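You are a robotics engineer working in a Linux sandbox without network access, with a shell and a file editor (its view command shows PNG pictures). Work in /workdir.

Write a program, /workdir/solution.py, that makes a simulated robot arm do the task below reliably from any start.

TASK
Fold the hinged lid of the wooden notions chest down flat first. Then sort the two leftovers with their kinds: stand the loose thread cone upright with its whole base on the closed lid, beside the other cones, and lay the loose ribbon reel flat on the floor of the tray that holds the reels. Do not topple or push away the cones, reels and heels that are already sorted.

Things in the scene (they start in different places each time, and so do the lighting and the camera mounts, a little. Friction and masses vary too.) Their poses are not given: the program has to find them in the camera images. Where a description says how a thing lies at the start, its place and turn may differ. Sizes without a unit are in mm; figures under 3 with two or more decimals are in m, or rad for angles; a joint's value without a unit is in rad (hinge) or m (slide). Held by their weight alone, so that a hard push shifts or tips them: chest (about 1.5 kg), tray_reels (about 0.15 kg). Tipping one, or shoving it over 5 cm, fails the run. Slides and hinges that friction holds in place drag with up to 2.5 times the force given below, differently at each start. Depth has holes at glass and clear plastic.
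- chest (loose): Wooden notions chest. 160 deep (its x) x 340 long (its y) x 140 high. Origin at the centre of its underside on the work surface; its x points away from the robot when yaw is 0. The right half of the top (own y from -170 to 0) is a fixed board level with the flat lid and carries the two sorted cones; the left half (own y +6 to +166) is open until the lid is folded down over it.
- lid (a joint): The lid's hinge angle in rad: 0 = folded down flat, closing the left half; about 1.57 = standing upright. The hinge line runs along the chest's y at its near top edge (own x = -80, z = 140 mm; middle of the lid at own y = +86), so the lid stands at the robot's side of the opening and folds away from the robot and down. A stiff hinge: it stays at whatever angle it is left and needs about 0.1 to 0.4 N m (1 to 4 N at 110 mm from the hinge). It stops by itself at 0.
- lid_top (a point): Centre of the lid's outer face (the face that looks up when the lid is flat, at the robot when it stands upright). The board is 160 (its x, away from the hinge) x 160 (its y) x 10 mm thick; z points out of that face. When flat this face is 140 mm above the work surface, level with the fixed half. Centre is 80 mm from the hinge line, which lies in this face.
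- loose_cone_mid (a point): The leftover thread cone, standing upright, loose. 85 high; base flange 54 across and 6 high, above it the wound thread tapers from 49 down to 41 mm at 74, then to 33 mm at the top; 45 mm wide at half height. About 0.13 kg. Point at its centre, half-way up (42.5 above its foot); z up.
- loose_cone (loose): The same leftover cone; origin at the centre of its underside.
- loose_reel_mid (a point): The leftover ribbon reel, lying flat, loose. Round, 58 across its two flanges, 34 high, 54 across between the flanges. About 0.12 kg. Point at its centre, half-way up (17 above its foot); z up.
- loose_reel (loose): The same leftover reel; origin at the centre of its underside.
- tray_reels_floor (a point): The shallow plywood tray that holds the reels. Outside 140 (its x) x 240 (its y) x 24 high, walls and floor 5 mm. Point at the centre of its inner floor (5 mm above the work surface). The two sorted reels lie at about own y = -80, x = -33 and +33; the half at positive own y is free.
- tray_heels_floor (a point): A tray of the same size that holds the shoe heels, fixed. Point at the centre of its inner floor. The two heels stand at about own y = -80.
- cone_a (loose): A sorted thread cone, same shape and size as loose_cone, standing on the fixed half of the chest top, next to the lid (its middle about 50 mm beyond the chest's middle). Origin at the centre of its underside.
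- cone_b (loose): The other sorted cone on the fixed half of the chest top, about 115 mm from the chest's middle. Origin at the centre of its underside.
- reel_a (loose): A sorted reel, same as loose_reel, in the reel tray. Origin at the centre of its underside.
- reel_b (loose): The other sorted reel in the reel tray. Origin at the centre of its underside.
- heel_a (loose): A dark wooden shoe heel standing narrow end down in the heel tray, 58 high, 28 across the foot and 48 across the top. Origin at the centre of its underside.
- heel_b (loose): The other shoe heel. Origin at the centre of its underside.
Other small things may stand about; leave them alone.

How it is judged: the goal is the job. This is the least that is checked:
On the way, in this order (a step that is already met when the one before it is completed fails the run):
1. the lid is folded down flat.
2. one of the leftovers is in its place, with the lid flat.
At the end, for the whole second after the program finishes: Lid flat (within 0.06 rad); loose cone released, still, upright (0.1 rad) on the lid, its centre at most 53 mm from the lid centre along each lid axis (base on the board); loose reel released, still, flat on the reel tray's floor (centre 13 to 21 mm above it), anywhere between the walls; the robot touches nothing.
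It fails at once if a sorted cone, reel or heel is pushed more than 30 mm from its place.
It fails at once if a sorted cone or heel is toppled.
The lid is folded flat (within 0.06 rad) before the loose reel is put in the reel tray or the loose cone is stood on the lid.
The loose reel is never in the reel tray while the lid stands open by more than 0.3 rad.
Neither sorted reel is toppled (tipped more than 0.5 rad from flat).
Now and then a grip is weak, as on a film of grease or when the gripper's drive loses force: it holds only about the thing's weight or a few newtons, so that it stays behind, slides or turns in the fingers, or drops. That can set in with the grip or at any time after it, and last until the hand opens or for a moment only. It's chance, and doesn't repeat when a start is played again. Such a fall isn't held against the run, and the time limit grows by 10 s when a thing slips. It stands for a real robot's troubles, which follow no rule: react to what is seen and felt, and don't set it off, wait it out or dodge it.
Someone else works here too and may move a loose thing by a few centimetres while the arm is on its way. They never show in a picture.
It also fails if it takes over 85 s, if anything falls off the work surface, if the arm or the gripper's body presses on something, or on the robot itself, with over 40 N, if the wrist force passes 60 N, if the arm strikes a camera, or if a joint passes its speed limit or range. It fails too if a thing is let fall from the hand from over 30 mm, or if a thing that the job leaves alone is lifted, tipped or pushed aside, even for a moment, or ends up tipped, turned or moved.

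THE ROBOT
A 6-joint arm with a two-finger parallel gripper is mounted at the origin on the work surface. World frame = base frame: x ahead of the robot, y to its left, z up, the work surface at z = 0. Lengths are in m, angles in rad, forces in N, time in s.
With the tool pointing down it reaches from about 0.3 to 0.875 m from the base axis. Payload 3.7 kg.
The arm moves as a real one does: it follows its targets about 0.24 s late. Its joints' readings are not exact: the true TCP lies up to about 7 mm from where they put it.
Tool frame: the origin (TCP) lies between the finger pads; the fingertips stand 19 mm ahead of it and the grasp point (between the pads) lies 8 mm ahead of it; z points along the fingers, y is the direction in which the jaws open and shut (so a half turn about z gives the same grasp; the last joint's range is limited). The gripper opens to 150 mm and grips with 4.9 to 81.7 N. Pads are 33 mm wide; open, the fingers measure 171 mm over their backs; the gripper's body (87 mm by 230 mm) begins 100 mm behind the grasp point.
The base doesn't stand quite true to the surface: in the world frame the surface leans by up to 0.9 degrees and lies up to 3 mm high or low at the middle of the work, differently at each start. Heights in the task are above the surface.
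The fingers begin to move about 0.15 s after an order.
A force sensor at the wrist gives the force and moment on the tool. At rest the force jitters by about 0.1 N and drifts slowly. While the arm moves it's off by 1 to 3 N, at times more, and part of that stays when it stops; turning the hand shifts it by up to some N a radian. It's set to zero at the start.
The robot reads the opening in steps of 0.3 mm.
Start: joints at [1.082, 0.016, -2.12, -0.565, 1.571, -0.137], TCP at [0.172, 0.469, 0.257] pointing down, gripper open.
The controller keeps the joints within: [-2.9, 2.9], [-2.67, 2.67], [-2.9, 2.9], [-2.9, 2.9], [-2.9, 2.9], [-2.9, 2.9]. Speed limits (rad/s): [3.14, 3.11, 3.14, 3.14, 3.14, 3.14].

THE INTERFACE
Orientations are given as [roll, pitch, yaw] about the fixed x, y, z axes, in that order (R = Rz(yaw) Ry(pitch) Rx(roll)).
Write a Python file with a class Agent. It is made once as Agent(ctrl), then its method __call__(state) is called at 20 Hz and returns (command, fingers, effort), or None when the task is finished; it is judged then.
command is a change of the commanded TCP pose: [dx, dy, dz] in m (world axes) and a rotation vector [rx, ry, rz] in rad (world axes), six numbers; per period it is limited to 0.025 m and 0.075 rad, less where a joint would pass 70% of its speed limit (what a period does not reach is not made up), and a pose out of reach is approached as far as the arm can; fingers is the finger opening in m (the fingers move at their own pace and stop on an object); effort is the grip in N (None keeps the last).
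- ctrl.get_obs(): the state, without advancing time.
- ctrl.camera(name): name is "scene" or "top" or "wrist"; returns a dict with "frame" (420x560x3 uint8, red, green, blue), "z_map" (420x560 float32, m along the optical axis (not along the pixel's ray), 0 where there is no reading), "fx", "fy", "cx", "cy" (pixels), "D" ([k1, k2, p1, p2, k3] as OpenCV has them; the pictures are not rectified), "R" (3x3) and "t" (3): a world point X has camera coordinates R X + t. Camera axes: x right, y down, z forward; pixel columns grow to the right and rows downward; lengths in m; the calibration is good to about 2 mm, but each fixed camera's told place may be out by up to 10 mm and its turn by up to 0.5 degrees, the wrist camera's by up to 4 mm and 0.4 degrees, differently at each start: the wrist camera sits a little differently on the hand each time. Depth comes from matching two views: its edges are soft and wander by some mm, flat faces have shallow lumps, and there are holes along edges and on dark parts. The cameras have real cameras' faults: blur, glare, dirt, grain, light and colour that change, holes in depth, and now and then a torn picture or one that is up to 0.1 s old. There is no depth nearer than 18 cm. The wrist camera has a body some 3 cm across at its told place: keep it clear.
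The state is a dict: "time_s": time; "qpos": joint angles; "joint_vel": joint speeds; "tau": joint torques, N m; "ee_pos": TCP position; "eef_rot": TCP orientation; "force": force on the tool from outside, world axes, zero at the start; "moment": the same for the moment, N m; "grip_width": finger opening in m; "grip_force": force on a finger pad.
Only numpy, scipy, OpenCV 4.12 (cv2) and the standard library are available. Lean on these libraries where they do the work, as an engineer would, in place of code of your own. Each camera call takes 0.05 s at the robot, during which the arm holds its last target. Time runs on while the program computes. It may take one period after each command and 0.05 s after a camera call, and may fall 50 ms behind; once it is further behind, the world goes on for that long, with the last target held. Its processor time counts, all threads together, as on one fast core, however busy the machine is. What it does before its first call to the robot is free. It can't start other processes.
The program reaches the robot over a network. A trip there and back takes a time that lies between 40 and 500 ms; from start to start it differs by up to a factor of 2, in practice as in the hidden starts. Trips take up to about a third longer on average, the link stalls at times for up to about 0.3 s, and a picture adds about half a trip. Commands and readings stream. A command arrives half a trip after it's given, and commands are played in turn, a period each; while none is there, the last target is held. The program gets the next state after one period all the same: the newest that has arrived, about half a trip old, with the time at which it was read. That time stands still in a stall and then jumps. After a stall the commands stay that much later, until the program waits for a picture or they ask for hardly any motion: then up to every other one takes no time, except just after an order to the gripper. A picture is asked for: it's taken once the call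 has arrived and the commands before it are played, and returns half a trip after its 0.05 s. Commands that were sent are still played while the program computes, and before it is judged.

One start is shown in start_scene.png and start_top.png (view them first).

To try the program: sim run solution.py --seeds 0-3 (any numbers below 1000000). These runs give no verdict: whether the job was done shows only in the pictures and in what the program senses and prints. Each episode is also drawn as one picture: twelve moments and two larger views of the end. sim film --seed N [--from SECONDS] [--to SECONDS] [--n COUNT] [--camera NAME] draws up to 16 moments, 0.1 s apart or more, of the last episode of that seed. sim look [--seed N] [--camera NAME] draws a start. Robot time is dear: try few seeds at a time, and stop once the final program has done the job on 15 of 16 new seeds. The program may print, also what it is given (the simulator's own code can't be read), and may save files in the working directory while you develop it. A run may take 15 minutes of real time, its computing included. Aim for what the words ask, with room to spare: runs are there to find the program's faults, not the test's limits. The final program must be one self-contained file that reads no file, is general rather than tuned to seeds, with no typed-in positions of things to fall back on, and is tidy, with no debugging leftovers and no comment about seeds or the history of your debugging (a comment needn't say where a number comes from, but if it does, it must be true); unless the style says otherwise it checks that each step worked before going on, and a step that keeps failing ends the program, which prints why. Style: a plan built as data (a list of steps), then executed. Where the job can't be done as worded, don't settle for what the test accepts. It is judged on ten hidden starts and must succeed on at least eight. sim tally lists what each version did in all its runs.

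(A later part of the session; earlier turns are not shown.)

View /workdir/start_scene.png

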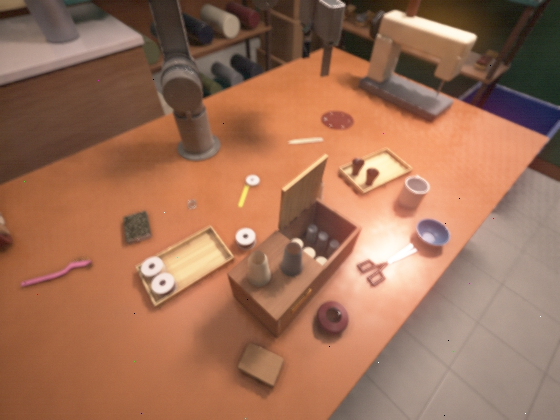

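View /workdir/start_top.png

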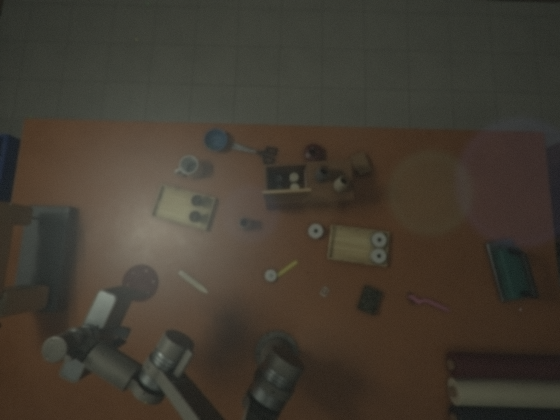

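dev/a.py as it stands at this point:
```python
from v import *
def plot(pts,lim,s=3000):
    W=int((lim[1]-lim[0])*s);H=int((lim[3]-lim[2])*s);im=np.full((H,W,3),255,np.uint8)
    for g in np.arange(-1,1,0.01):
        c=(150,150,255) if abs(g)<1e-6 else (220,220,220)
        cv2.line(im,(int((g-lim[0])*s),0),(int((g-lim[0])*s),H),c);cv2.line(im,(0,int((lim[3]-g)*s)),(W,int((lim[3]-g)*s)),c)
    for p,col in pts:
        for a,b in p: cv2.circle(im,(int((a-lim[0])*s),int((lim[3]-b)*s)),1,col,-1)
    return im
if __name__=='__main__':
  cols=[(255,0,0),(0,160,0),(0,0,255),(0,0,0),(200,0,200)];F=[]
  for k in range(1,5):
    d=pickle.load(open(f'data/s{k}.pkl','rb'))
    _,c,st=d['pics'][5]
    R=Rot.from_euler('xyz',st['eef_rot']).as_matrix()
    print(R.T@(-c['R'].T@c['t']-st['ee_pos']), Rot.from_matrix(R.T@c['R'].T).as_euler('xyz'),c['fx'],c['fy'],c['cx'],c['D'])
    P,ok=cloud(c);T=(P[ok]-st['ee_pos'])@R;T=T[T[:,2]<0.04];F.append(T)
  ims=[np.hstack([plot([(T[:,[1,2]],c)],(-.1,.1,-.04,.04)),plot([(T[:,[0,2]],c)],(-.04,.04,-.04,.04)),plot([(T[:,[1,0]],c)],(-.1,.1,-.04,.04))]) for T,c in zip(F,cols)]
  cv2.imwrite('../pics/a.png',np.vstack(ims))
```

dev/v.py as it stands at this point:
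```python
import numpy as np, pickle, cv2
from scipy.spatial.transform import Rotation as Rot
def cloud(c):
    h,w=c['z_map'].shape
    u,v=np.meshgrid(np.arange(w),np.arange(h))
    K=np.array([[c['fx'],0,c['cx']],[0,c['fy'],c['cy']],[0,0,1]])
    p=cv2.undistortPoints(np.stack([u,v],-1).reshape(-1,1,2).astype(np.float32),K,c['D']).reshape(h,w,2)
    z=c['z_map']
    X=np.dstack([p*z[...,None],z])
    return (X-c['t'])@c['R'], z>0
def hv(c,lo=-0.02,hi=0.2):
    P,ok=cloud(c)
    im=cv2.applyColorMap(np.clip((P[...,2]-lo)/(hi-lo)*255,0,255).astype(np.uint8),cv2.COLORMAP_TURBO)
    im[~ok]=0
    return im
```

```bash
cd /workdir; cat > solution.py <<'E'
"""Fold the chest's lid flat, stand the loose cone on it and lay the loose reel in its tray.

The job is the list PLAN at the end of the file; `execute` runs it. Everything that moves the
robot is a generator that yields one command per control period.

Positions are (x, y, h): world x and y, and the height h above the work surface as the wrist
camera last saw it. Things are found in depth pictures only. Units are m, rad, N and s.
"""
from collections import Counter, namedtuple
from dataclasses import dataclass

import cv2
import numpy as np
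from scipy import ndimage
from scipy.optimize import least_squares
from scipy.spatial.transform import Rotation

cv2.setNumThreads(1)

PERIOD = 0.05
UP = np.array([0.0, 0.0, 1.0])

# The robot, in the tool frame.
TIP = 0.019
PAD_HALF = 0.0165
FINGER_THICKNESS = 0.0105
BODY_HALF = (0.0435, 0.115)
BODY_FRONT = -0.092
FULL_OPENING = 0.150
GRIP = 30.0
LIGHT_GRIP = 10.0

# The arm's links, fitted to its joint and TCP readings.
SHOULDER_HEIGHT, SIDE_OFFSET = 0.2746, 0.0684
UPPER_ARM, FOREARM, WRIST_LINK, HAND_LINK = 0.4156, 0.3268, 0.2126, 0.2578
FLANGE_TO_TOOL = np.array([[0.0, -1.0, 0.0], [0.0, 0.0, -1.0], [1.0, 0.0, 0.0]])
WRIST_RADIUS = 0.07
JOINT_LOW = np.array([-2.8, -2.5, -2.86, -2.0, 0.4, -2.8])
JOINT_HIGH = np.array([2.8, 2.5, -0.3, 2.0, 2.74, 2.8])

# Peak speeds.
TRAVEL_SPEED, CARRY_SPEED, NEAR_SPEED, PUSH_SPEED, CREEP_SPEED = 0.42, 0.28, 0.14, 0.11, 0.010
TURN_SPEED, JOINT_SPEED = 1.3, 1.7

# The chest and the tray, in their own frames.
CHEST_HALF, CHEST_TOP = (0.080, 0.170), 0.140
LID_MIDDLE, LID_LENGTH = 0.086, 0.160
TRAY_HALF, TRAY_TOP, TRAY_FLOOR, TRAY_WALL = (0.070, 0.120), 0.024, 0.005, 0.005
LID_FLAT = 0.03

Pose = namedtuple("Pose", "pos rot")          # of the tool; rot is a 3x3 matrix
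Body = namedtuple("Body", "centre axis")      # of a cone or a reel; the axis points to its top


class StepFailed(Exception):
    """A step, or its check, did not work."""


# ------------------------------------------------------------------------------ geometry

def unit(v):
    return v / np.linalg.norm(v)


def turn(axis, angle):
    return Rotation.from_rotvec(np.asarray(axis, float) * angle).as_matrix()


def angle_between(a, b):
    return float(np.arccos(np.clip(a @ b, -1.0, 1.0)))


def shortest_turn(a, b):
    """The smallest rotation that takes direction a to direction b."""
    return Rotation.align_vectors([b], [a])[0].as_matrix()


def pointing_down(yaw):
    return Rotation.from_euler("xyz", [np.pi, 0.0, yaw]).as_matrix()


def raised(pose, dh):
    return Pose(pose.pos + dh * UP, pose.rot)


def in_tool(body, pose):
    return Body(pose.rot.T @ (body.centre - pose.pos), pose.rot.T @ body.axis)


def from_tool(body, pose):
    return Body(pose.pos + pose.rot @ body.centre, pose.rot @ body.axis)


def lattice(xs, ys, zs):
    return np.stack(np.meshgrid(xs, ys, zs), -1).reshape(-1, 3)


@dataclass
class Frame:
    """Place and turn of the chest or the tray on the work surface."""
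    x: float
    y: float
    yaw: float

    def to_world(self, points):
        return np.asarray(points) @ turn(UP, self.yaw).T + (self.x, self.y, 0.0)

    def to_own(self, points):
        return (np.asarray(points) - (self.x, self.y, 0.0)) @ turn(UP, self.yaw)


def outside_box(x, y, half):
    """How far (x, y) lies outside a centred rectangle; negative inside."""
    return np.maximum(np.abs(x) - half[0], np.abs(y) - half[1])


# ---------------------------------------------------------------------------- kinematics

def tool_rotations(q):
    wrist = np.column_stack([q[:, 1] - q[:, 2] + q[:, 3], q[:, 4], -q[:, 5]])
    arm = Rotation.from_rotvec(np.outer(q[:, 0], UP)) * Rotation.from_euler("YZY", wrist)
    return arm.as_matrix() @ FLANGE_TO_TOOL


def solve_joints(pos, rot):
    """Joint angles (elbow up) for n tool poses, and the places of the two wrist joints."""
    outer = pos - HAND_LINK * rot[:, :, 2]
    radius = np.maximum(np.hypot(outer[:, 0], outer[:, 1]), SIDE_OFFSET)
    q1 = np.arctan2(outer[:, 1], outer[:, 0]) - np.arcsin(SIDE_OFFSET / radius)
    base = Rotation.from_rotvec(np.outer(q1, UP))
    flange = base.inv() * Rotation.from_matrix(rot @ FLANGE_TO_TOOL.T)
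    pitch, q5, roll = flange.as_euler("YZY").T
    inner = outer - WRIST_LINK * base.apply(np.column_stack([np.sin(pitch), 0 * q1, np.cos(pitch)]))
    ahead, _, above = (base.inv().apply(inner) - SHOULDER_HEIGHT * UP).T
    reach = (ahead**2 + above**2 - UPPER_ARM**2 - FOREARM**2) / (2 * UPPER_ARM * FOREARM)
    bend = np.arccos(np.clip(reach, -1.0, 1.0))
    q2 = np.arctan2(ahead, above) - np.arctan2(FOREARM * np.sin(bend), UPPER_ARM + FOREARM * np.cos(bend))
    return np.column_stack([q1, q2, -bend, pitch - q2 - bend, q5, -roll]), outer, inner


def stacked(poses):
    return np.array([p.pos for p in poses]), np.array([p.rot for p in poses])


def joints_at(poses):
    return solve_joints(*stacked(poses))[0]


def path_through(start, corners, end_rot, count=40):
    """Evenly spaced poses along a polyline; the tool turns as its joints would turn it."""
    points = np.array([start.pos, *corners])
    along = np.cumsum(np.r_[0.0, np.linalg.norm(np.diff(points, axis=0), axis=1) + 1e-6])
    share = np.linspace(0.0, 1.0, count)
    pos = np.column_stack([np.interp(share * along[-1], along, c) for c in points.T])
    q = joints_at([start, Pose(points[-1], end_rot)])
    return [Pose(*p) for p in zip(pos, tool_rotations(q[0] + np.outer(share, q[1] - q[0])))]


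# -------------------------------------------------------------------------------- seeing

class View:
    """One depth picture as points, levelled to the work surface that it shows."""

    def __init__(self, shot, plane, mount=None, opening=0.0):
        self.lens = np.array([[shot["fx"], 0, shot["cx"]], [0, shot["fy"], shot["cy"]], [0, 0, 1.0]])
        self.rot = np.asarray(shot["R"])
        self.origin = -self.rot.T @ shot["t"]
        rows, cols = shot["z_map"].shape
        maps = cv2.initUndistortRectifyMap(self.lens, np.asarray(shot["D"]), None, self.lens,
                                           (cols, rows), cv2.CV_32FC1)
        depth = cv2.remap(shot["z_map"], *maps, cv2.INTER_NEAREST)
        if mount is not None:
            tool_rot = self.rot.T @ mount.rot.T
            tool_pos = self.origin - tool_rot @ mount.told
            self.origin = tool_pos + tool_rot @ mount.true
            depth[self._hand_mask(depth.shape, mount, opening)] = 0.0
        v, u = np.nonzero(depth > 0)
        z = depth[v, u]
        local = np.column_stack([(u - shot["cx"]) / shot["fx"] * z, (v - shot["cy"]) / shot["fy"] * z, z])
        self.points = self.origin + local @ self.rot
        self.plane = self._fit_surface(self.points[::37], plane)
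        self.points[:, 2] -= self.points[:, :2] @ self.plane[:2] + self.plane[2]
        self.heights = np.full(depth.shape, np.nan, np.float32)
        self.heights[v, u] = self.points[:, 2]
        self.eye = self._levelled(self.origin)
        self.tool = None if mount is None else Pose(self._levelled(tool_pos), tool_rot)

    def _levelled(self, point):
        return point - UP * (self.plane @ (*point[:2], 1.0))

    def _hand_mask(self, shape, mount, opening):
        mask = np.zeros(shape, np.uint8)
        pad = opening / 2
        parts = [lattice([-0.08, BODY_HALF[0]], [-BODY_HALF[1], BODY_HALF[1]], [BODY_FRONT])]
        for side in (-1, 1):
            parts.append(np.vstack([
                lattice([-PAD_HALF, PAD_HALF], [side * pad, side * (pad + FINGER_THICKNESS)], [TIP]),
                lattice([-PAD_HALF, PAD_HALF], [side * pad, side * (pad + 0.018)], [BODY_FRONT])]))
        for corners in parts:
            pixels = (corners - mount.true) @ mount.rot @ self.lens.T
            cv2.fillConvexPoly(mask, cv2.convexHull(np.int32(pixels[:, :2] / pixels[:, 2:])), 1)
        return cv2.dilate(mask, np.ones((9, 9), np.uint8)) > 0

    @staticmethod
    def _fit_surface(points, plane):
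        """The plane z = a x + b y + c, refined from a guess that it keeps where little is seen."""
        rows = np.column_stack([points[:, :2], np.ones(len(points))])
        for band in (0.03, 0.012, 0.006, 0.004, 0.003):
            gap = points[:, 2] - rows @ plane
            near = np.abs(gap) < band
            stiffness = np.diag([0.2, 0.2, 0.01])
            plane = plane + np.linalg.solve(rows[near].T @ rows[near] + stiffness, rows[near].T @ gap[near])
        return plane

    def plan_view(self, picture, level, frame, half, cell):
        """The picture laid onto the horizontal plane at `level`, in a window about a frame."""
        size = 2 * np.round(np.asarray(half) / cell).astype(int) + 1
        columns = np.column_stack([turn(UP, frame.yaw)[:, :2] * cell,
                                   frame.to_world([*(-(size // 2) * cell), level])])
        columns[2] += self.plane[:2] @ columns[:2] + (0.0, 0.0, self.plane[2])
        columns[:, 2] -= self.origin
        return cv2.warpPerspective(picture, self.lens @ self.rot @ columns, tuple(map(int, size)),
                                   flags=cv2.INTER_LINEAR | cv2.WARP_INVERSE_MAP)

    def level_near(self, spot, radius):
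        """Measured height of the flat face that is expected around a spot."""
        offset = self.points - spot
        near = (np.hypot(offset[:, 0], offset[:, 1]) < radius) & (np.abs(offset[:, 2]) < 0.008)
        return float(np.median(self.points[near, 2])) if near.sum() > 100 else float(spot[2])


Mount = namedtuple("Mount", "rot told true")  # of the wrist camera, in the tool frame


def calibrate_mount(shot, tool, opening):
    """Corrects the wrist camera's told place by where it sees the open finger pads."""
    view = View(shot, np.zeros(3))
    points = view.points + np.outer(view.points[:, :2] @ view.plane[:2] + view.plane[2], UP)
    points = (points - tool.pos) @ tool.rot
    points = points[(np.abs(points[:, 2]) < 0.01) & (np.abs(points[:, 0]) < 0.03)]
    pads = [points[np.abs(points[:, 1] - side * opening / 2) < 0.008] for side in (-1, 1)]
    if min(map(len, pads)) < 100:
        raise StepFailed("the wrist camera does not show the finger pads")
    error = np.mean([[np.percentile(p[:, 0], [3, 85]).mean(), np.median(p[:, 1]), 0.0] for p in pads], axis=0)
    told = tool.rot.T @ (view.origin - tool.pos)
    return Mount(tool.rot.T @ view.rot.T, told, told - np.clip(error, -0.006, 0.006))


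# A layer weighs, at one level, where the pattern is solid (+) and where it is free (-).
Layer = namedtuple("Layer", "level lowest highest weights")
Pattern = namedtuple("Pattern", "name half layers least_score")


def chest_weights(x, y):
    out = outside_box(x, y, CHEST_HALF)
    return np.select([out > 0.012, out > 0, out > -0.012, y < 0], [0.0, -1.0, 1.0, 0.15])


def tray_weights(x, y):
    out = outside_box(x, y, TRAY_HALF)
    return np.select([out > 0.014, out > 0.004, out > 0.001, out > -0.006, out > -0.009, out > -0.019],
                     [0.0, -0.4, 0.0, 1.0, 0.0, -0.4])


def sorted_reel_weights(x, y):
    return 0.7 * (np.hypot(np.abs(x) - 0.033, y + 0.080) < 0.024)


CHEST = Pattern("chest", (0.095, 0.185), [Layer(CHEST_TOP, 0.131, 0.152, chest_weights)], 0.3)
TRAY = Pattern("reel tray", (0.085, 0.135), [Layer(0.018, 0.011, 0.031, tray_weights),
                                             Layer(0.039, 0.032, 0.046, sorted_reel_weights)], 0.4)


def match_pattern(view, pattern, guess, reach, turns, cell):
    """The frame within reach of a guess at which a pattern fits best, and the score (at most 1)."""
    axes = [np.arange(-n, n + 1) * cell for n in np.round(np.array(pattern.half) / cell)]
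    templates = [layer.weights(*np.meshgrid(*axes)).astype(np.float32) for layer in pattern.layers]
    evidence = [((view.heights >= layer.lowest) & (view.heights <= layer.highest)).astype(np.float32)
                - (view.heights < layer.lowest) for layer in pattern.layers]
    half = [a[-1] + reach for a in axes]
    best, best_score = guess, -np.inf
    for extra in turns:
        window = Frame(guess.x, guess.y, guess.yaw + extra)
        scores = sum(cv2.matchTemplate(view.plan_view(e, layer.level, window, half, cell), t, cv2.TM_CCORR)
                     for layer, e, t in zip(pattern.layers, evidence, templates))
        _, score, _, at = cv2.minMaxLoc(scores)
        if score > best_score:
            shift = (np.array(at) - (np.array(scores.shape[::-1]) - 1) / 2) * cell
            best, best_score = Frame(*window.to_world([*shift, 0.0])[:2], window.yaw), score
    return best, best_score / sum(np.abs(t).sum() for t in templates)


def track_frame(view, pattern, guess):
    """The pattern's frame near where it last was, or None."""
    frame, _ = match_pattern(view, pattern, guess, 0.06, np.linspace(-0.25, 0.25, 11), 0.004)
    frame, score = match_pattern(view, pattern, frame, 0.008, np.linspace(-0.04, 0.04, 9), 0.002)
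    return frame if score >= pattern.least_score else None


def search_frame(view, pattern, turns):
    """The pattern's frame anywhere within the arm's reach, or None."""
    frame, _ = match_pattern(view, pattern, Frame(0.5, 0.0, 0.0), 0.62, turns, 0.006)
    return track_frame(view, pattern, frame)


def measure_lid(view, chest):
    """The lid's hinge angle, or None if too little of the lid shows."""
    x, y, h = chest.to_own(view.points).T
    x, h = x + CHEST_HALF[0], h - view.level_near(chest.to_world([0.0, -0.06, CHEST_TOP]), 0.055)
    radius = np.hypot(x, h)
    across = np.abs(y - LID_MIDDLE) < 0.06
    standing = across & (h > 0.095) & (radius < LID_LENGTH + 0.01)
    on_face = across & (h > -0.008) & (radius > 0.09) & (radius < LID_LENGTH - 0.018)
    for on_lid in (on_face, standing):
        if on_lid.sum() > 150:
            return float(np.median(np.arctan2(h[on_lid], x[on_lid])))
    return None


@dataclass
class Shape:
    """A solid of revolution; its outline is (radius, height above its centre)."""
    name: str
    outline: np.ndarray
    end_area: float     # share of its end that shows in depth (the cone is hollow)
    end_play: float     # how far a fit is expected to shift it along its axis
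    bite: float         # how far past its centre the fingertips go when it stands
    taper: float        # width lost per length along its axis

    @property
    def radius(self):
        return self.outline[:, 0].max()

    @property
    def half_height(self):
        return self.outline[:, 1].max()

    def distance(self, points, body):
        offset = points - body.centre
        along = offset @ body.axis
        flat = np.column_stack([np.sqrt(np.maximum((offset**2).sum(1) - along**2, 0.0)), along])
        rel, edges = flat[:, None] - self.outline[:-1], np.diff(self.outline, axis=0)
        share = np.clip((rel * edges).sum(2) / (edges**2).sum(1), 0.0, 1.0)
        return np.sqrt(((rel - share[..., None] * edges)**2).sum(2).min(1))

    def rims(self, body):
        """Points around its edges."""
        angles = np.linspace(0.0, 2 * np.pi, 12, endpoint=False)
        own = np.array([(r * np.cos(a), r * np.sin(a), z) for r, z in self.outline for a in angles])
        return body.centre + own @ shortest_turn(UP, body.axis).T


CONE = Shape("cone", np.array([[27, -42.5], [27, -36.5], [24.5, -36.5], [20.5, 31.5], [16.5, 42.5]]) / 1000,
             end_area=0.3, end_play=0.001, bite=0.002, taper=8 / 68)
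REEL = Shape("reel", np.array([[0, -17], [28.5, -17], [28.5, 17], [0, 17]]) / 1000,
             end_area=1.0, end_play=0.02, bite=0.006, taper=0.0)
LEAST_FIT = 0.62


def fit_body(view, shape, points, guess):
    """Fits a shape to points; the score (at most 1) says how well each accounts for the other."""
    some = points[::len(points) // 250 + 1]
    basis = shortest_turn(UP, guess.axis)

    def body_at(p):
        return Body(guess.centre + basis @ p[:3] * 0.01, unit(basis @ (0.2 * p[3], 0.2 * p[4], 1.0)))

    def residuals(p):
        misfit = np.arcsinh(shape.distance(some, body_at(p)) / 0.002)
        return np.r_[misfit, p[2] * 0.01 / shape.end_play, 3.0 * p[3:]]

    body = body_at(least_squares(residuals, np.zeros(5), ftol=1e-3, max_nfev=15).x)
    share = np.mean(shape.distance(some, body) < 0.0035)
    sight = body.centre - view.eye
    slant = angle_between(unit(sight), body.axis)
    outline_area = (shape.end_area * np.pi * shape.radius**2 * abs(np.cos(slant))
                    + 3.4 * shape.radius * shape.half_height * np.sin(slant))
    pixel_area = (sight @ view.rot[2] / view.lens[0, 0])**2 * abs(unit(sight) @ view.rot[2])
    return body, share * min(1.0, share * len(points) * pixel_area / (0.6 * outline_area))


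def resting_guesses(shape, points, support):
    """Ways in which a shape could rest where the points are: standing first, then on its side."""
    top = np.percentile(points[:, 2], 97)
    upper = points[points[:, 2] > (top + support) / 2, :2].astype(np.float32)
    if len(upper) < 15 or not 0.025 < top - support < 0.105:
        return []
    middle, size, degrees = cv2.minAreaRect(upper)
    if not 0.025 < max(size) < 0.11:
        return []
    guesses = []
    if top - support > 1.6 * shape.half_height:
        foot = support if shape.taper else top - 2 * shape.half_height
        guesses.append(Body(np.r_[middle, foot + shape.half_height], UP))
    if top - support > 1.5 * shape.radius:
        for heading in np.radians(degrees) + np.arange(4 if shape.taper else 2) * np.pi / 2:
            axis = unit(np.array([np.cos(heading), np.sin(heading), -0.75 * shape.taper]))
            guesses.append(Body(np.r_[middle, top - shape.radius], axis))
    return guesses


def identify(view, shape, points, support):
    """The best fit of a shape to a clump of points, and its score."""
    best, best_score = None, 0.0
    for guess in resting_guesses(shape, points, support):
        body, score = fit_body(view, shape, points, guess)
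        if score > best_score:
            best, best_score = body, score
        if guess.axis[2] == 1.0 and score > 0.8:
            break
    if best is not None and not shape.taper and best.axis[2] < 0:
        best = Body(best.centre, -best.axis)
    return best, best_score


def is_standing(body):
    return angle_between(body.axis, UP) < 0.2


class HeightMap:
    """The height of whatever stands on the work surface, on a grid about the arm."""
    CELL = 0.004
    CORNER = np.array([-0.1, -0.9])
    SHAPE = (300, 450)
    MARGINS = (0.004, 0.010, 0.018, 0.028)

    def __init__(self, heights=None):
        self.heights = np.zeros(self.SHAPE, np.float32) if heights is None else heights.copy()
        self._widened = {}

    @classmethod
    def cells(cls, points):
        index = ((points[..., :2] - cls.CORNER) / cls.CELL).astype(int)
        return np.clip(index[..., 0], 0, cls.SHAPE[0] - 1), np.clip(index[..., 1], 0, cls.SHAPE[1] - 1)

    @classmethod
    def own_coordinates(cls, frame):
        """Every cell's x and y in a frame."""
        centres = (np.moveaxis(np.indices(cls.SHAPE), 0, -1) + 0.5) * cls.CELL + cls.CORNER
        own = (centres - (frame.x, frame.y)) @ turn(UP, frame.yaw)[:2, :2]
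        return own[..., 0], own[..., 1]

    @classmethod
    def clumps(cls, points, least=40):
        """Splits points into the groups that touch as seen from above."""
        cells = cls.cells(points)
        occupied = np.zeros(cls.SHAPE, bool)
        occupied[cells] = True
        labels = ndimage.label(occupied, np.ones((3, 3)))[0][cells]
        return [points[labels == n] for n in np.flatnonzero(np.bincount(labels) >= least)]

    def add_points(self, points):
        np.maximum.at(self.heights, self.cells(points), points[:, 2].astype(np.float32))

    def add_area(self, mask, height):
        self.heights[mask] = np.maximum(self.heights[mask], height)

    def add_hull(self, points):
        mask = np.zeros(self.SHAPE, np.uint8)
        cv2.fillConvexPoly(mask, cv2.convexHull(np.int32(np.column_stack(self.cells(points)[::-1]))), 1)
        self.add_area(mask > 0, points[:, 2].max())

    def under(self, points, margin):
        """The greatest height within a margin of each point. Add nothing to the map after this."""
        if margin not in self._widened:
            size = 2 * round(margin / self.CELL) + 1
            disc = cv2.getStructuringElement(cv2.MORPH_ELLIPSE, (size, size))
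            self._widened[margin] = cv2.dilate(self.heights, disc)
        return self._widened[margin][self.cells(points)]

    def clearance(self, poses, opening, load=None):
        """The margin by which the robot and its load clear everything at each pose; 0 if none."""
        pos, rot = stacked(poses)
        q, outer, inner = solve_joints(pos, rot)
        wrist = np.stack([outer, (outer + inner) / 2, inner], axis=1)
        possible = (np.all((q > JOINT_LOW) & (q < JOINT_HIGH), axis=1)
                    & np.all(wrist[..., 2] > self.under(wrist, WRIST_RADIUS) + WRIST_RADIUS + 0.02, axis=1)
                    & ((np.hypot(inner[:, 0], inner[:, 1]) > 0.2) | (inner[:, 2] > 0.25)))
        own = hand_points(opening) if load is None else np.vstack([hand_points(opening), load])
        points = pos[:, None] + own @ rot.transpose(0, 2, 1)
        result = np.zeros(len(poses))
        for margin in self.MARGINS:
            below = self.under(points, margin)
            possible &= np.all(points[..., 2] > np.where(below > 0, below + 0.6 * margin, 0.002), axis=1)
            result[possible] = margin
        return result


def hand_points(opening):
    """Points on the fingers, the gripper's body and the wrist camera, in the tool frame."""
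    width = [-PAD_HALF, 0.0, PAD_HALF]
    back = opening / 2 + FINGER_THICKNESS
    return np.vstack([
        lattice(width, [-back, -opening / 2, opening / 2, back], [TIP, -0.015]),
        lattice(width, [-back - 0.006, back + 0.006], [-0.055]),
        lattice(np.linspace(-1, 1, 5) * BODY_HALF[0], np.linspace(-1, 1, 13) * BODY_HALF[1], [BODY_FRONT]),
        lattice([-BODY_HALF[0], BODY_HALF[0]], np.linspace(-1, 1, 7) * BODY_HALF[1], [-0.145, -0.2]),
        lattice([0.05, 0.092], [-0.028, -0.006, 0.016], [-0.166, -0.21])])


# -------------------------------------------------------------------------------- moving

class Robot:
    """Keeps the commanded pose and turns motions into commands."""

    def __init__(self, ctrl):
        self.ctrl = ctrl
        self.state = ctrl.get_obs()
        self.target = self.measured()
        self.opening, self.effort = FULL_OPENING, LIGHT_GRIP
        self.plane = np.zeros(3)
        self.mount = None

    def measured(self):
        return Pose(np.array(self.state["ee_pos"]), Rotation.from_euler("xyz", self.state["eef_rot"]).as_matrix())

    def surface_at(self, pos):
        return self.plane @ (*pos[:2], 1.0)

    @property
    def pose(self):
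        return raised(self.target, -self.surface_at(self.target.pos))

    @property
    def width(self):
        return self.state["grip_width"]

    @property
    def force(self):
        return np.array(self.state["force"])

    def step_to(self, pose):
        target = raised(pose, self.surface_at(pose.pos))
        change = np.r_[target.pos - self.target.pos,
                       Rotation.from_matrix(target.rot @ self.target.rot.T).as_rotvec()]
        self.target = target
        yield change

    def wait(self, seconds):
        for _ in range(round(seconds / PERIOD)):
            yield np.zeros(6)

    def follow(self, path, speed, stop=None):
        """Runs along a path, easing in and out. Returns False if `stop` cut it short."""
        pos, rot = stacked(path)
        rot = Rotation.from_matrix(rot)
        times = np.max([np.linalg.norm(np.diff(pos, axis=0), axis=1) / speed,
                        (rot[1:] * rot[:-1].inv()).magnitude() / TURN_SPEED,
                        np.abs(np.diff(joints_at(path), axis=0)).max(axis=1) / JOINT_SPEED], axis=0)
        times = np.r_[0.0, np.cumsum(times + 1e-6)]
        if times[-1] < 0.002:
            return True
        ramp = round(min(0.45, 0.2 + times[-1] / 2) / PERIOD)
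        pace = np.convolve(np.ones(int(np.ceil(times[-1] / PERIOD))), np.ones(ramp))
        for index in np.interp(np.cumsum(pace) / pace.sum() * times[-1], times, np.arange(len(path))):
            if stop is not None and stop():
                return False
            i = min(int(index), len(path) - 2)
            share = index - i
            part = Rotation.from_rotvec((rot[i + 1] * rot[i].inv()).as_rotvec() * share)
            yield from self.step_to(Pose(pos[i] + share * (pos[i + 1] - pos[i]), (part * rot[i]).as_matrix()))
        return True

    def move(self, pose, speed, stop=None):
        return (yield from self.follow(path_through(self.pose, [pose.pos], pose.rot), speed, stop))

    def rise_to(self, height, speed, stop=None):
        return (yield from self.move(raised(self.pose, max(0.0, height - self.pose.pos[2])), speed, stop))

    def settle(self):
        """Waits until the arm has caught up; if it never does, goes on from where it is."""
        for _ in range(round(2.0 / PERIOD)):
            now = self.measured()
            if (np.linalg.norm(now.pos - self.target.pos) < 0.003
                    and Rotation.from_matrix(now.rot @ self.target.rot.T).magnitude() < 0.01):
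                return
            yield np.zeros(6)
        self.target = self.measured()

    def force_alarm(self, limit):
        """A test for a force that differs from the present one by more than a limit."""
        start = self.force
        return lambda: np.linalg.norm(self.force - start) > limit

    def touch_down(self, depth, limit):
        """Creeps down by at most `depth` until something pushes back. Returns whether it did."""
        yield from self.settle()
        start, lowest = self.force[2], self.pose.pos[2] - depth
        last_time, patience = None, round(0.4 / PERIOD)
        while patience:
            if self.force[2] - start > limit:
                touching = self.measured().pos[2] - self.target.pos[2]
                yield from self.step_to(raised(self.pose, max(touching, 0.0)))
                return True
            fresh, last_time = self.state["time_s"] != last_time, self.state["time_s"]
            if self.pose.pos[2] <= lowest:
                patience -= 1
            yield from self.step_to(raised(self.pose, -CREEP_SPEED * PERIOD * (fresh and self.pose.pos[2] > lowest)))
        return False

    def set_fingers(self, opening, effort):
        """Orders an opening and waits until the fingers are there or have stopped on something."""
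        self.opening, self.effort = opening, effort
        start, widths = self.width, {}
        for _ in range(round(2.0 / PERIOD)):
            yield np.zeros(6)
            widths[self.state["time_s"]] = self.width
            recent = list(widths.values())[-4:]
            stopped = len(recent) == 4 and np.ptp(recent) < 0.0005 and abs(self.width - start) > 0.004
            if stopped or abs(self.width - opening) < 0.002:
                return

    def look(self):
        yield from self.settle()
        for _ in range(round(1.0 / PERIOD)):
            before = self.width
            shot = self.ctrl.camera("wrist")
            self.state = self.ctrl.get_obs()
            if abs(self.width - before) < 0.002:
                break
            yield np.zeros(6)
        view = View(shot, self.plane, self.mount, self.width)
        self.plane = view.plane
        return view


# ------------------------------------------------------------------------------- the job

@dataclass
class Leftover:
    shape: Shape
    body: Body = None       # where it was last seen
    placed: bool = False


@dataclass
class Grasp:
    pose: Pose
    opening: float
    aside: Body = None      # where to lay it first, if it cannot be set upright from where it lies


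class Job:
    """What is known of the scene, and the actions and checks that the plan's steps name."""
    SURVEY_HEIGHT = 0.42
    HOVER = 0.035
    CLEAR = 0.018

    def __init__(self, robot):
        self.robot = robot
        self.chest = self.tray = self.lid_angle = None
        self.leftovers = {"cone": Leftover(CONE), "reel": Leftover(REEL)}
        self.clutter = HeightMap()      # everything but the chest, the tray and the leftovers
        self.on_chest = self.in_tray = np.zeros((0, 3))     # the sorted things, in those frames
        self.grasp = self.goal = None
        self.held = self.held_width = None

    # ---- knowing the scene

    def obstacles(self, without=None):
        """A height map of everything but one leftover."""
        scene = HeightMap(self.clutter.heights)
        scene.add_area(outside_box(*HeightMap.own_coordinates(self.chest), CHEST_HALF) < 0, CHEST_TOP)
        scene.add_points(self.chest.to_world(self.on_chest))
        if self.lid_angle > 0.1:
            edge = LID_LENGTH * np.array([np.cos(self.lid_angle), np.sin(self.lid_angle)])
            scene.add_hull(self.chest.to_world(
                lattice(np.array([0.0, edge[0]]) - CHEST_HALF[0], [0.0, CHEST_HALF[1]], [CHEST_TOP + edge[1]])))
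        out = outside_box(*HeightMap.own_coordinates(self.tray), TRAY_HALF)
        scene.add_area((out < 0) & (out > -TRAY_WALL), TRAY_TOP)
        scene.add_points(self.tray.to_world(self.in_tray))
        for thing in self.leftovers.values():
            if thing is not without:
                scene.add_hull(thing.shape.rims(thing.body))
        return scene

    def support_at(self, point):
        if outside_box(*self.chest.to_own(point)[:2], CHEST_HALF) < 0:
            return CHEST_TOP
        if self.tray is not None and outside_box(*self.tray.to_own(point)[:2], TRAY_HALF) < 0:
            return TRAY_FLOOR
        return 0.0

    def home_of(self, thing):
        """The spot on which a leftover belongs."""
        if thing.shape is CONE:
            return self.chest.to_world([0.0, LID_MIDDLE - 0.012, CHEST_TOP])
        return self.tray.to_world([0.0, 0.032, TRAY_FLOOR])

    def is_home(self, thing):
        centre, axis = thing.body
        if thing.shape is CONE:
            x, y, h = self.chest.to_own(centre)
            return max(abs(x), abs(y - LID_MIDDLE)) < 0.042 and is_standing(thing.body) and h > CHEST_TOP
        x, y, h = self.tray.to_own(centre)
        return (outside_box(x, y, TRAY_HALF) < -REEL.radius and angle_between(axis, UP) < 0.1
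                and abs(h - TRAY_FLOOR - REEL.half_height) < 0.004)

    def update_home(self, view, thing):
        """Notes where the chest or the tray is now, if the view shows it."""
        if thing.shape is CONE:
            self.chest = track_frame(view, CHEST, self.chest) or self.chest
        else:
            self.tray = track_frame(view, TRAY, self.tray) or self.tray

    def spot(self, view, thing, reach):
        """Looks for a leftover among the points that nothing known accounts for."""
        points = view.points[view.points[:, 2] > 0.012]
        points = points[np.linalg.norm(points[:, :2] - thing.body.centre[:2], axis=1) < reach + 0.06]
        points = points[points[:, 2] > self.obstacles(thing).under(points, 0.008) + 0.008]
        clumps = HeightMap.clumps(points)
        clumps.sort(key=lambda c: np.linalg.norm(c.mean(0)[:2] - thing.body.centre[:2]))
        for clump in clumps[:6]:
            body, score = identify(view, thing.shape, clump, self.support_at(np.median(clump, axis=0)))
            if score > LEAST_FIT:
                thing.body = body
                return True
        return False

    def viewpoints(self):
        """Poses high before the chest, with the camera upright: the middle one, then to each side."""
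        bearing = np.arctan2(self.chest.y, self.chest.x)
        radius = max(0.33, np.hypot(self.chest.x, self.chest.y) - 0.30)
        for yaw in bearing / 2 + np.array([0.0, -0.5, 0.5]):
            yield Pose(turn(UP, yaw) @ (radius, 0.0, self.SURVEY_HEIGHT),
                       turn(UP, yaw) @ turn([0, 1, 0], -0.2) @ pointing_down(0.0))

    # ---- choosing poses and routes

    def route(self, goal, thing=None, via=()):
        """The lowest clear way to a pose, as a list of paths."""
        robot, scene = self.robot, self.obstacles(thing)
        load = None if thing is None else thing.shape.rims(self.held)
        opening = max(robot.width, robot.opening)
        start = robot.pose
        direct = path_through(start, [goal.pos], goal.rot)
        if thing is None and scene.clearance(direct, opening).min() >= self.CLEAR:
            return [direct]
        for height in np.arange(max(start.pos[2], goal.pos[2]), 0.5, 0.01):
            top = Pose(np.r_[start.pos[:2], height], start.rot)
            across = path_through(top, [np.r_[p[:2], height] for p in (*via, goal.pos)], goal.rot)
            if scene.clearance(across, opening, load).min() >= self.CLEAR:
                return [path_through(start, [top.pos], start.rot), across,
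                        path_through(across[-1], [goal.pos], goal.rot)]
        raise StepFailed("there is no clear way for the arm")

    def travel(self, goal):
        for path in self.route(goal):
            yield from self.robot.follow(path, TRAVEL_SPEED)

    @staticmethod
    def lifted_clear(pose, opening, support):
        """The pose, raised if the fingertips would come too near to what is below."""
        lowest = (hand_points(opening) @ pose.rot[2]).min() + pose.pos[2]
        return raised(pose, max(0.0, support + 0.005 - lowest))

    def grasp_poses(self, shape, body, leans):
        """Tool poses that hold a body across its axis; on its side, the hand leans over its top."""
        if is_standing(body):
            return [Pose(body.centre + (TIP - shape.bite) * UP, pointing_down(yaw))
                    for yaw in np.linspace(-np.pi, np.pi, 24, endpoint=False)]
        poses = []
        for axis in [body.axis] if shape.taper or body.axis[2] > 0.5 else [body.axis, -body.axis]:
            heading = np.arctan2(axis[1], axis[0])
            for lean in leans:
                for flip in (0.0, np.pi):
                    rot = turn(unit(np.cross(UP, axis)), lean) @ pointing_down(heading + flip)
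                    pose = Pose(body.centre - (TIP - 0.010) * rot[:, 2], rot)
                    poses.append(self.lifted_clear(pose, 2 * shape.radius, self.support_at(body.centre)))
        return poses

    def release_poses(self, shape, held, rot, spot):
        """Tool poses, turned from `rot`, that stand a held body on a spot."""
        axis = rot @ held.axis
        upright = shortest_turn(axis if shape.taper or axis[2] > 0 else -axis, UP) @ rot
        rots = [turn(UP, yaw) @ upright for yaw in np.linspace(-np.pi, np.pi, 24, endpoint=False)]
        return [self.lifted_clear(Pose(spot + shape.half_height * UP - r @ held.centre, r), 2 * shape.radius, spot[2])
                for r in rots]

    @staticmethod
    def costs(scene, poses, opening, start):
        """What each pose costs in joint travel, tightness and lean; infinite where it cannot be had."""
        room = scene.clearance(poses, opening)
        room = np.minimum(room, scene.clearance([raised(p, 0.08) for p in poses], opening))
        travel = np.abs(joints_at(poses) - joints_at([start])).max(axis=1)
        lean = np.array([angle_between(p.rot[:, 2], -UP) for p in poses])
        return np.where((room > 0) & (lean < 1.25), travel - 90.0 * room + 2.0 * lean**2, np.inf)

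    def best_release(self, scene, thing, held, start, spot):
        poses = self.release_poses(thing.shape, held, start.rot, spot)
        costs = self.costs(scene, poses, 2 * thing.shape.radius + 0.02, start)
        return poses[np.argmin(costs)], costs.min()

    def best_grasp(self, scene, thing, body, leans, then_home):
        """The cheapest grasp of a body; if `then_home`, one from which it can be put in its place."""
        poses = self.grasp_poses(thing.shape, body, leans)
        options = []
        for spare, penalty in ((0.050, 0.0), (0.022, 0.6)):
            opening = 2 * thing.shape.radius + spare
            costs = self.costs(scene, poses, opening, self.robot.pose) + penalty
            options += [(cost, Grasp(pose, opening)) for cost, pose in zip(costs, poses) if np.isfinite(cost)]
        options = sorted(options, key=lambda option: option[0])[:8]
        if then_home:
            home = self.home_of(thing)
            options = [(cost + self.best_release(scene, thing, in_tool(body, g.pose), g.pose, home)[1], g)
                       for cost, g in options]
        cost, grasp = min(options, key=lambda option: option[0], default=(np.inf, None))
        return grasp if np.isfinite(cost) else None

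    def choose_grasp(self, thing):
        scene = self.obstacles(thing)
        body = Body(thing.body.centre, UP) if is_standing(thing.body) else thing.body
        grasp = self.best_grasp(scene, thing, body, np.radians([0, 15, 30, 40, 50]), then_home=True)
        if grasp is None and not is_standing(body):
            grasp = self.best_grasp(scene, thing, body, np.radians([0, -15, 15, -30, 30]), then_home=False)
            if grasp is not None:
                grasp.aside = self.choose_lay_by(scene, thing)
        if grasp is None:
            raise StepFailed(f"there is no room to grip the {thing.shape.name}")
        return grasp

    def choose_lay_by(self, scene, thing):
        """A free spot and heading in which a fallen leftover can be gripped and set upright."""
        shape, now = thing.shape, thing.body
        spots = lattice(np.arange(0.36, 0.72, 0.03), np.arange(-0.4, 0.41, 0.03), [shape.radius * (1 - shape.taper)])
        spots = spots[scene.under(spots, 0.07) == 0]
        for spot in sorted(spots, key=lambda s: np.linalg.norm(s - now.centre))[:40]:
            across = np.cross(UP, unit(spot * (1, 1, 0)))
            for axis in sorted((across, -across), key=lambda a: -a @ now.axis):
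                body = Body(spot, unit(axis - 0.75 * shape.taper * UP))
                grasp = self.best_grasp(scene, thing, body, np.radians([45]), then_home=True)
                if grasp is not None and scene.clearance([grasp.pose], grasp.opening)[0] >= self.CLEAR:
                    return body
        raise StepFailed(f"there is no free spot in which to turn the {shape.name}")

    def choose_goal(self, thing, view):
        """The tool pose at which to let go of the held leftover."""
        scene, pose, aside = self.obstacles(thing), self.robot.pose, self.grasp.aside
        if aside is not None:
            axis = pose.rot @ self.held.axis
            rot = turn(UP, np.arctan2(aside.axis[1], aside.axis[0]) - np.arctan2(axis[1], axis[0])) @ pose.rot
            rots = [rot, turn(UP, np.pi) @ rot]
            poses = [self.lifted_clear(Pose(aside.centre - r @ self.held.centre, r), self.held_width, 0.0) for r in rots]
            costs = self.costs(scene, poses, self.held_width + 0.02, pose) + (0.0, 10.0)
            goal, cost = poses[np.argmin(costs)], costs.min()
        else:
            home = self.home_of(thing)
            goal, cost = self.best_release(scene, thing, self.held, pose, np.r_[home[:2], view.level_near(home, 0.055)])
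        if not np.isfinite(cost):
            raise StepFailed(f"there is no room to put the {thing.shape.name} down")
        return goal

    # ---- steps: surveying

    def calibrate(self):
        robot = self.robot
        yield from robot.set_fingers(FULL_OPENING, LIGHT_GRIP)
        robot.mount = calibrate_mount(robot.ctrl.camera("wrist"), robot.measured(), robot.width)

    def find_chest(self):
        yield from self.robot.wait(PERIOD)
        view = View(self.robot.ctrl.camera("top"), np.zeros(3))
        self.chest = search_frame(view, CHEST, np.linspace(-0.9, 0.9, 19))
        if self.chest is None:
            raise StepFailed("the top camera does not show the chest")

    def survey(self):
        """Looks from one viewpoint after another until everything has been seen."""
        robot, views = self.robot, []
        robot.opening = 0.0
        for pose in self.viewpoints():
            above = np.r_[robot.pose.pos[:2] * 0.75 + pose.pos[:2] * 0.25, self.SURVEY_HEIGHT]
            yield from robot.follow(path_through(robot.pose, [above, pose.pos], pose.rot), TRAVEL_SPEED)
            view = yield from robot.look()
            views.append(view)
            if self.lid_angle is None:
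                self.observe_lid(view)
            self.tray = self.tray or search_frame(view, TRAY, np.linspace(-np.pi, np.pi, 64, endpoint=False))
            self.identify_leftovers(view)
            if not self.unseen():
                self.map_scene(views)
                return

    def check_surveyed(self):
        yield from ()
        if self.unseen():
            raise StepFailed("cannot see the " + " or the ".join(self.unseen()))

    def unseen(self):
        known = {"lid": self.lid_angle, TRAY.name: self.tray, **{n: t.body for n, t in self.leftovers.items()}}
        return [name for name, value in known.items() if value is None]

    def observe_lid(self, view):
        chest = track_frame(view, CHEST, self.chest)
        angle = None if chest is None else measure_lid(view, chest)
        if angle is not None:
            self.chest, self.lid_angle = chest, angle
        return angle is not None

    def loose_clumps(self, view):
        """Clumps of points that belong to neither the chest nor the reel tray."""
        points = view.points[(view.points[:, 2] > 0.010) & (view.points[:, 2] < 0.33)]
        x, y, h = self.chest.to_own(points).T
        out = outside_box(x, y, CHEST_HALF)
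        points = points[(out > 0.008) & ((h < CHEST_TOP - 0.01) | (out > 0.12))]
        if self.tray is not None:
            points = points[outside_box(*self.tray.to_own(points)[:, :2].T, TRAY_HALF) > 0.006]
        return HeightMap.clumps(points)

    def identify_leftovers(self, view):
        if self.tray is None:
            return
        clumps = self.loose_clumps(view)
        for thing in self.leftovers.values():
            best_score = LEAST_FIT
            for clump in clumps if thing.body is None else []:
                for guess in filter(is_standing, resting_guesses(thing.shape, clump, 0.0)):
                    body, score = fit_body(view, thing.shape, clump, guess)
                    if score > best_score and abs(body.centre[2] - thing.shape.half_height) < 0.005:
                        thing.body, best_score = body, score

    def map_scene(self, views):
        for view in views:
            for clump in self.loose_clumps(view):
                if all(np.median(t.shape.distance(clump, t.body)) > 0.015 for t in self.leftovers.values()):
                    self.clutter.add_points(clump)
        points = np.vstack([view.points[view.points[:, 2] > 0.03] for view in views])
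        own = self.tray.to_own(points)
        self.in_tray = own[(outside_box(own[:, 0], own[:, 1], TRAY_HALF) < 0) & (own[:, 2] < 0.05)]
        own = self.chest.to_own(points)
        cones = own[(outside_box(own[:, 0], own[:, 1], CHEST_HALF) < 0) & (own[:, 1] < -0.015)
                    & (own[:, 2] > CHEST_TOP + 0.03)]
        self.on_chest = cones * (1, 1, 0) + (CHEST_TOP + 2 * CONE.half_height) * UP

    # ---- steps: the lid

    def lid_push_pose(self, angle):
        """The closed fingers with their leading edge on the lid's outer face at a hinge angle.

        The edge starts far from the hinge, where the push is lightest, and slides toward it,
        so that friction presses the chest down rather than lifting it.
        """
        radius = np.interp(angle, [0.5, np.pi / 2], [0.118, 0.144])
        edge = radius * np.array([np.cos(angle), np.sin(min(angle, np.pi / 2))])
        own = [edge[0] - CHEST_HALF[0] - PAD_HALF, LID_MIDDLE - 0.02, CHEST_TOP + edge[1] + TIP]
        return Pose(self.chest.to_world(own), pointing_down(self.chest.yaw))

    def fold_lid(self):
        robot = self.robot
        robot.opening = 0.0
        if self.lid_angle > 0.8:
            over = self.lid_push_pose(self.lid_angle + 0.35)
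            yield from self.travel(Pose(np.r_[over.pos[:2], CHEST_TOP + LID_LENGTH + TIP + 0.04], over.rot))
            if not self.observe_lid((yield from robot.look())):
                raise StepFailed("cannot see the lid")
        arc = [self.lid_push_pose(a) for a in np.linspace(self.lid_angle + 0.3, 0.07, 40)]
        yield from robot.move(Pose(np.r_[arc[0].pos[:2], max(robot.pose.pos[2], arc[0].pos[2])], arc[0].rot), TRAVEL_SPEED)
        yield from robot.move(arc[0], CARRY_SPEED)
        if (yield from robot.follow(arc, PUSH_SPEED, robot.force_alarm(25.0))):
            yield from robot.touch_down(0.014, 8.0)
        yield from robot.move(Pose(robot.pose.pos + turn(UP, self.chest.yaw) @ (-0.01, 0.0, 0.02), robot.pose.rot), NEAR_SPEED)

    def check_lid(self):
        robot = self.robot
        yield from robot.move(Pose(self.chest.to_world([-0.09, 0.04, 0.35]), robot.pose.rot), TRAVEL_SPEED)
        if not self.observe_lid((yield from robot.look())):
            raise StepFailed("cannot see the lid")
        if self.lid_angle > LID_FLAT:
            raise StepFailed(f"the lid is still open by {self.lid_angle:.2f} rad")

    # ---- steps: a leftover

    def hover_over(self, thing, pose):
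        top = thing.shape.rims(thing.body)[:, 2].max()
        lowest = (hand_points(FULL_OPENING / 2) @ pose.rot[2]).min()
        return Pose(np.r_[pose.pos[:2], top + self.HOVER - lowest], pose.rot)

    def search(self, thing):
        """Looks for a leftover from above where it last was, then from the viewpoints."""
        robot = self.robot
        last = thing.body.centre
        bearing = np.arctan2(last[1], last[0])
        over = np.r_[last[:2] * (1 - 0.05 / np.linalg.norm(last[:2])), 0.33]
        robot.opening = FULL_OPENING
        for pose in [Pose(over, pointing_down(bearing)), *self.viewpoints()]:
            yield from self.travel(pose)
            view = yield from robot.look()
            self.chest = track_frame(view, CHEST, self.chest) or self.chest
            self.tray = track_frame(view, TRAY, self.tray) or self.tray
            if self.spot(view, thing, 1.0):
                return
            robot.opening = 0.0
        raise StepFailed(f"cannot find the {thing.shape.name}")

    def approach(self, thing):
        """Brings the open hand over a leftover that is seen to stay where it is."""
        robot = self.robot
        if self.grasp is not None:
            self.grasp = None
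            if not self.spot((yield from robot.look()), thing, 0.15):
                yield from self.search(thing)
        for _ in range(5):
            if self.is_home(thing):
                thing.placed = True
                return
            grasp, before = self.choose_grasp(thing), thing.body
            robot.opening = grasp.opening
            yield from self.travel(self.hover_over(thing, grasp.pose))
            if not self.spot((yield from robot.look()), thing, 0.12):
                yield from self.search(thing)
                continue
            shift = thing.body.centre - before.centre
            if np.linalg.norm(shift) < 0.012 and abs(thing.body.axis @ before.axis) > 0.98:
                self.grasp = Grasp(Pose(grasp.pose.pos + shift, grasp.pose.rot), grasp.opening, grasp.aside)
                return
        raise StepFailed(f"the {thing.shape.name} does not stay still")

    def grip(self, thing):
        """Lowers the open fingers around a leftover, makes sure that it is there and lifts it a little."""
        robot, pose = self.robot, self.grasp.pose
        hover = self.hover_over(thing, pose)
        yield from robot.move(hover, NEAR_SPEED)
        arrived = yield from robot.move(pose, NEAR_SPEED, robot.force_alarm(12.0))
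        if arrived:
            body = self.body_in_hand((yield from robot.look()), thing, in_tool(thing.body, pose))
            off = np.inf if body is None else np.linalg.norm(from_tool(body, pose).centre[:2] - thing.body.centre[:2])
        if not arrived or off > 0.008:
            yield from robot.rise_to(hover.pos[2], NEAR_SPEED)
            raise StepFailed(f"the {thing.shape.name} is not between the fingers")
        yield from robot.set_fingers(0.0, GRIP)
        held = in_tool(Body(thing.body.centre, UP) if is_standing(thing.body) else thing.body, pose)
        self.held, self.held_width = Body(np.array([body.centre[0], 0.0, held.centre[2]]), held.axis), robot.width
        yield from robot.move(raised(pose, 0.015), NEAR_SPEED)

    def check_grip(self, thing):
        before = self.held
        held = yield from self.observe_grip(thing)
        if held and np.linalg.norm(self.held.centre - before.centre) < 0.006:
            return
        if held:
            slid = (self.robot.pose.rot @ (before.centre - self.held.centre))[2]
            yield from self.robot.touch_down(max(0.0, 0.017 - slid), 4.0)
        yield from self.let_go(thing, self.grasp.opening)
        raise StepFailed(f"the {thing.shape.name} slipped as it was lifted")

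    def body_in_hand(self, view, thing, expected):
        """A leftover as seen between the fingers, in the tool frame, or None."""
        shape, guess = thing.shape, from_tool(expected, view.tool)
        points = view.points[np.linalg.norm(view.points - guess.centre, axis=1) < shape.half_height + 0.03]
        points = points[points[:, 2] > self.obstacles(thing).under(points, 0.008) + 0.012]
        if len(points) < 150:
            return None
        best, best_score = None, 0.4
        for swing in (0.0, 0.7, -0.7):
            body, score = fit_body(view, shape, points, Body(guess.centre, turn(view.tool.rot[:, 1], swing) @ guess.axis))
            if score > best_score:
                best, best_score = in_tool(body, view.tool), score
            if score > LEAST_FIT:
                break
        return best

    def observe_grip(self, thing):
        """Notes how a leftover sits in the hand now. Returns the view, or None if it is gone."""
        robot, shape = self.robot, thing.shape
        view = yield from robot.look()
        if robot.width < 0.025:
            return None
        slid = min((self.held_width - robot.width) / shape.taper, 0.04) if shape.taper and self.has_slipped() else 0.0
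        expected = Body(self.held.centre - slid * self.held.axis, self.held.axis)
        seen = self.body_in_hand(view, thing, expected) or expected
        self.held = seen if angle_between(seen.axis, expected.axis) > 0.1 else Body(seen.centre, expected.axis)
        self.held_width = robot.width
        thing.body = from_tool(self.held, view.tool)
        self.view = view
        return view

    def has_slipped(self):
        return abs(self.robot.width - self.held_width) > 0.0005

    def let_go(self, thing, opening):
        robot = self.robot
        yield from robot.set_fingers(opening, LIGHT_GRIP)
        thing.body = from_tool(self.held, robot.pose)
        self.held = None
        yield from robot.rise_to(self.hover_over(thing, robot.pose).pos[2], CARRY_SPEED)

    def carry(self, thing):
        """Takes a leftover to just above its place, stopping to look whenever it slips."""
        robot, view = self.robot, self.view
        for _ in range(6):
            self.goal = self.choose_goal(thing, view)
            above = raised(self.goal, self.HOVER)
            if np.linalg.norm(above.pos[:2] - robot.pose.pos[:2]) < 0.02 and np.trace(above.rot.T @ robot.pose.rot) > 2.9:
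                return
            for path in self.route(above, thing, self.way_in(thing)):
                if not (yield from robot.follow(path, CARRY_SPEED, self.has_slipped)):
                    break
            view = yield from self.observe_grip(thing)
            if view is None:
                yield from self.let_go(thing, self.grasp.opening)
                raise StepFailed(f"the {thing.shape.name} dropped from the hand")
            self.update_home(view, thing)
        raise StepFailed(f"the {thing.shape.name} keeps slipping")

    def way_in(self, thing):
        """The cone comes in over the lid's own edge, well away from the sorted cones."""
        x, y, _ = self.chest.to_own(thing.body.centre)
        if thing.shape is CONE and self.grasp.aside is None and x < -CHEST_HALF[0] and y < LID_MIDDLE - 0.04:
            return [self.chest.to_world([min(x, -CHEST_HALF[0] - 0.05), LID_MIDDLE - 0.02, 0.0])]
        return []

    def set_down(self, thing):
        robot = self.robot
        yield from robot.move(Pose(np.r_[self.goal.pos[:2], robot.pose.pos[2]], self.goal.rot), NEAR_SPEED)
        if (yield from robot.move(raised(self.goal, 0.006), NEAR_SPEED / 2, robot.force_alarm(8.0))):
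            yield from robot.touch_down(0.011, 4.0)
        yield from self.let_go(thing, 2 * thing.shape.radius + 0.02)

    def check_placed(self, thing):
        for _ in range(2):
            view = yield from self.robot.look()
            self.update_home(view, thing)
            if self.spot(view, thing, 0.12) and self.is_home(thing):
                thing.placed, self.grasp = True, None
                return
        raise StepFailed(f"the {thing.shape.name} is not yet in its place")

    # ---- steps: the end

    def stand_clear(self):
        self.robot.opening = 0.0
        yield from self.travel(next(self.viewpoints()))


@dataclass
class Step:
    name: str
    action: object
    check: object = None    # an action that checks its own work needs none
    thing: str = None       # the leftover that it handles; skipped once that is in its place
    retry_from: str = None  # the step to go back to after a failure; by default, this one
    tries: int = 3


def sorting_steps(thing):
    start = f"approach the {thing}"
    return [
        Step(start, Job.approach, thing=thing),
        Step(f"grip the {thing}", Job.grip, Job.check_grip, thing, start, tries=5),
        Step(f"carry the {thing}", Job.carry, None, thing, start, tries=4),
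        Step(f"set the {thing} down", Job.set_down, Job.check_placed, thing, start, tries=4),
    ]


PLAN = [
    Step("calibrate the wrist camera", Job.calibrate),
    Step("find the chest", Job.find_chest),
    Step("survey the work surface", Job.survey, Job.check_surveyed, tries=2),
    Step("fold the lid flat", Job.fold_lid, Job.check_lid, tries=4),
    *sorting_steps("cone"),
    *sorting_steps("reel"),
    Step("stand clear", Job.stand_clear),
]


def execute(plan, job):
    """Runs each step and its check, going back after a failure until a step is out of tries."""
    names = [step.name for step in plan]
    failures, index = Counter(), 0
    while index < len(plan):
        step = plan[index]
        args = [job.leftovers[step.thing]] if step.thing else []
        try:
            if not any(thing.placed for thing in args):
                for part in filter(None, (step.action, step.check)):
                    yield from part(job, *args)
            index += 1
        except StepFailed as why:
            failures[step.name] += 1
            print(f"{job.robot.state['time_s']:.1f} s: '{step.name}' failed: {why}")
            if failures[step.name] >= step.tries:
                print(f"Giving up: '{step.name}' failed {step.tries} times.")
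                return
            index = names.index(step.retry_from or step.name)
    print(f"{job.robot.state['time_s']:.1f} s: done; the lid is flat and both leftovers are in their places.")


class Agent:
    def __init__(self, ctrl):
        self.robot = Robot(ctrl)
        self.commands = execute(PLAN, Job(self.robot))

    def __call__(self, state):
        self.robot.state = state
        command = next(self.commands, None)
        return None if command is None else (command, self.robot.opening, self.robot.effort)
E
cat > dev/t1.py <<'E'
import sys,time;sys.path.insert(0,'/workdir')
from v import *
import solution as S
np.set_printoptions(precision=4,suppress=True,linewidth=200)
for k in range(1,5):
    d=pickle.load(open(f'data/s{k}.pkl','rb'));p=d['pics']
    st=p[2][2];tool=S.Pose(st['ee_pos'],Rot.from_euler('xyz',st['eef_rot']).as_matrix())
    q=S.joints_at([tool]);print('ik',abs(q-st['qpos']).max(),abs(S.tool_rotations(q)-tool.rot).max())
    m=S.calibrate_mount(p[2][1],tool,st['grip_width']);print('mount',m.told,m.true-m.told)
    t=time.time();v=S.View(p[0][1],np.zeros(3));ch=S.search_frame(v,S.CHEST,np.linspace(-.9,.9,19));print('top',ch,S.match_pattern(v,S.CHEST,ch,.004,[0],.002)[1],time.time()-t)
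    for j in(3,5):
        class R: pass
        J=S.Job(R());J.chest=ch
        t=time.time();v=S.View(p[j][1],np.zeros(3),m,0.15);t1=time.time();J.observe_lid(v);print(' ',J.chest,J.lid_angle,S.match_pattern(v,S.CHEST,J.chest,.004,[0],.002)[1],t1-t,time.time()-t1)
        t=time.time();J.tray=S.search_frame(v,S.TRAY,np.linspace(-np.pi,np.pi,64,endpoint=False));print(' ',J.tray,J.tray and S.match_pattern(v,S.TRAY,J.tray,.004,[0],.002)[1],time.time()-t)
        t=time.time();J.identify_leftovers(v);print(' ',[x.body for x in J.leftovers.values()],time.time()-t)
        for c in J.loose_clumps(v):
            r=[round(S.identify(v,s,c,0)[1],2) for s in(S.CONE,S.REEL)]
            if max(r)>0:print('     ',len(c),c.mean(0),r)
E
cd dev; python3 t1.py
```

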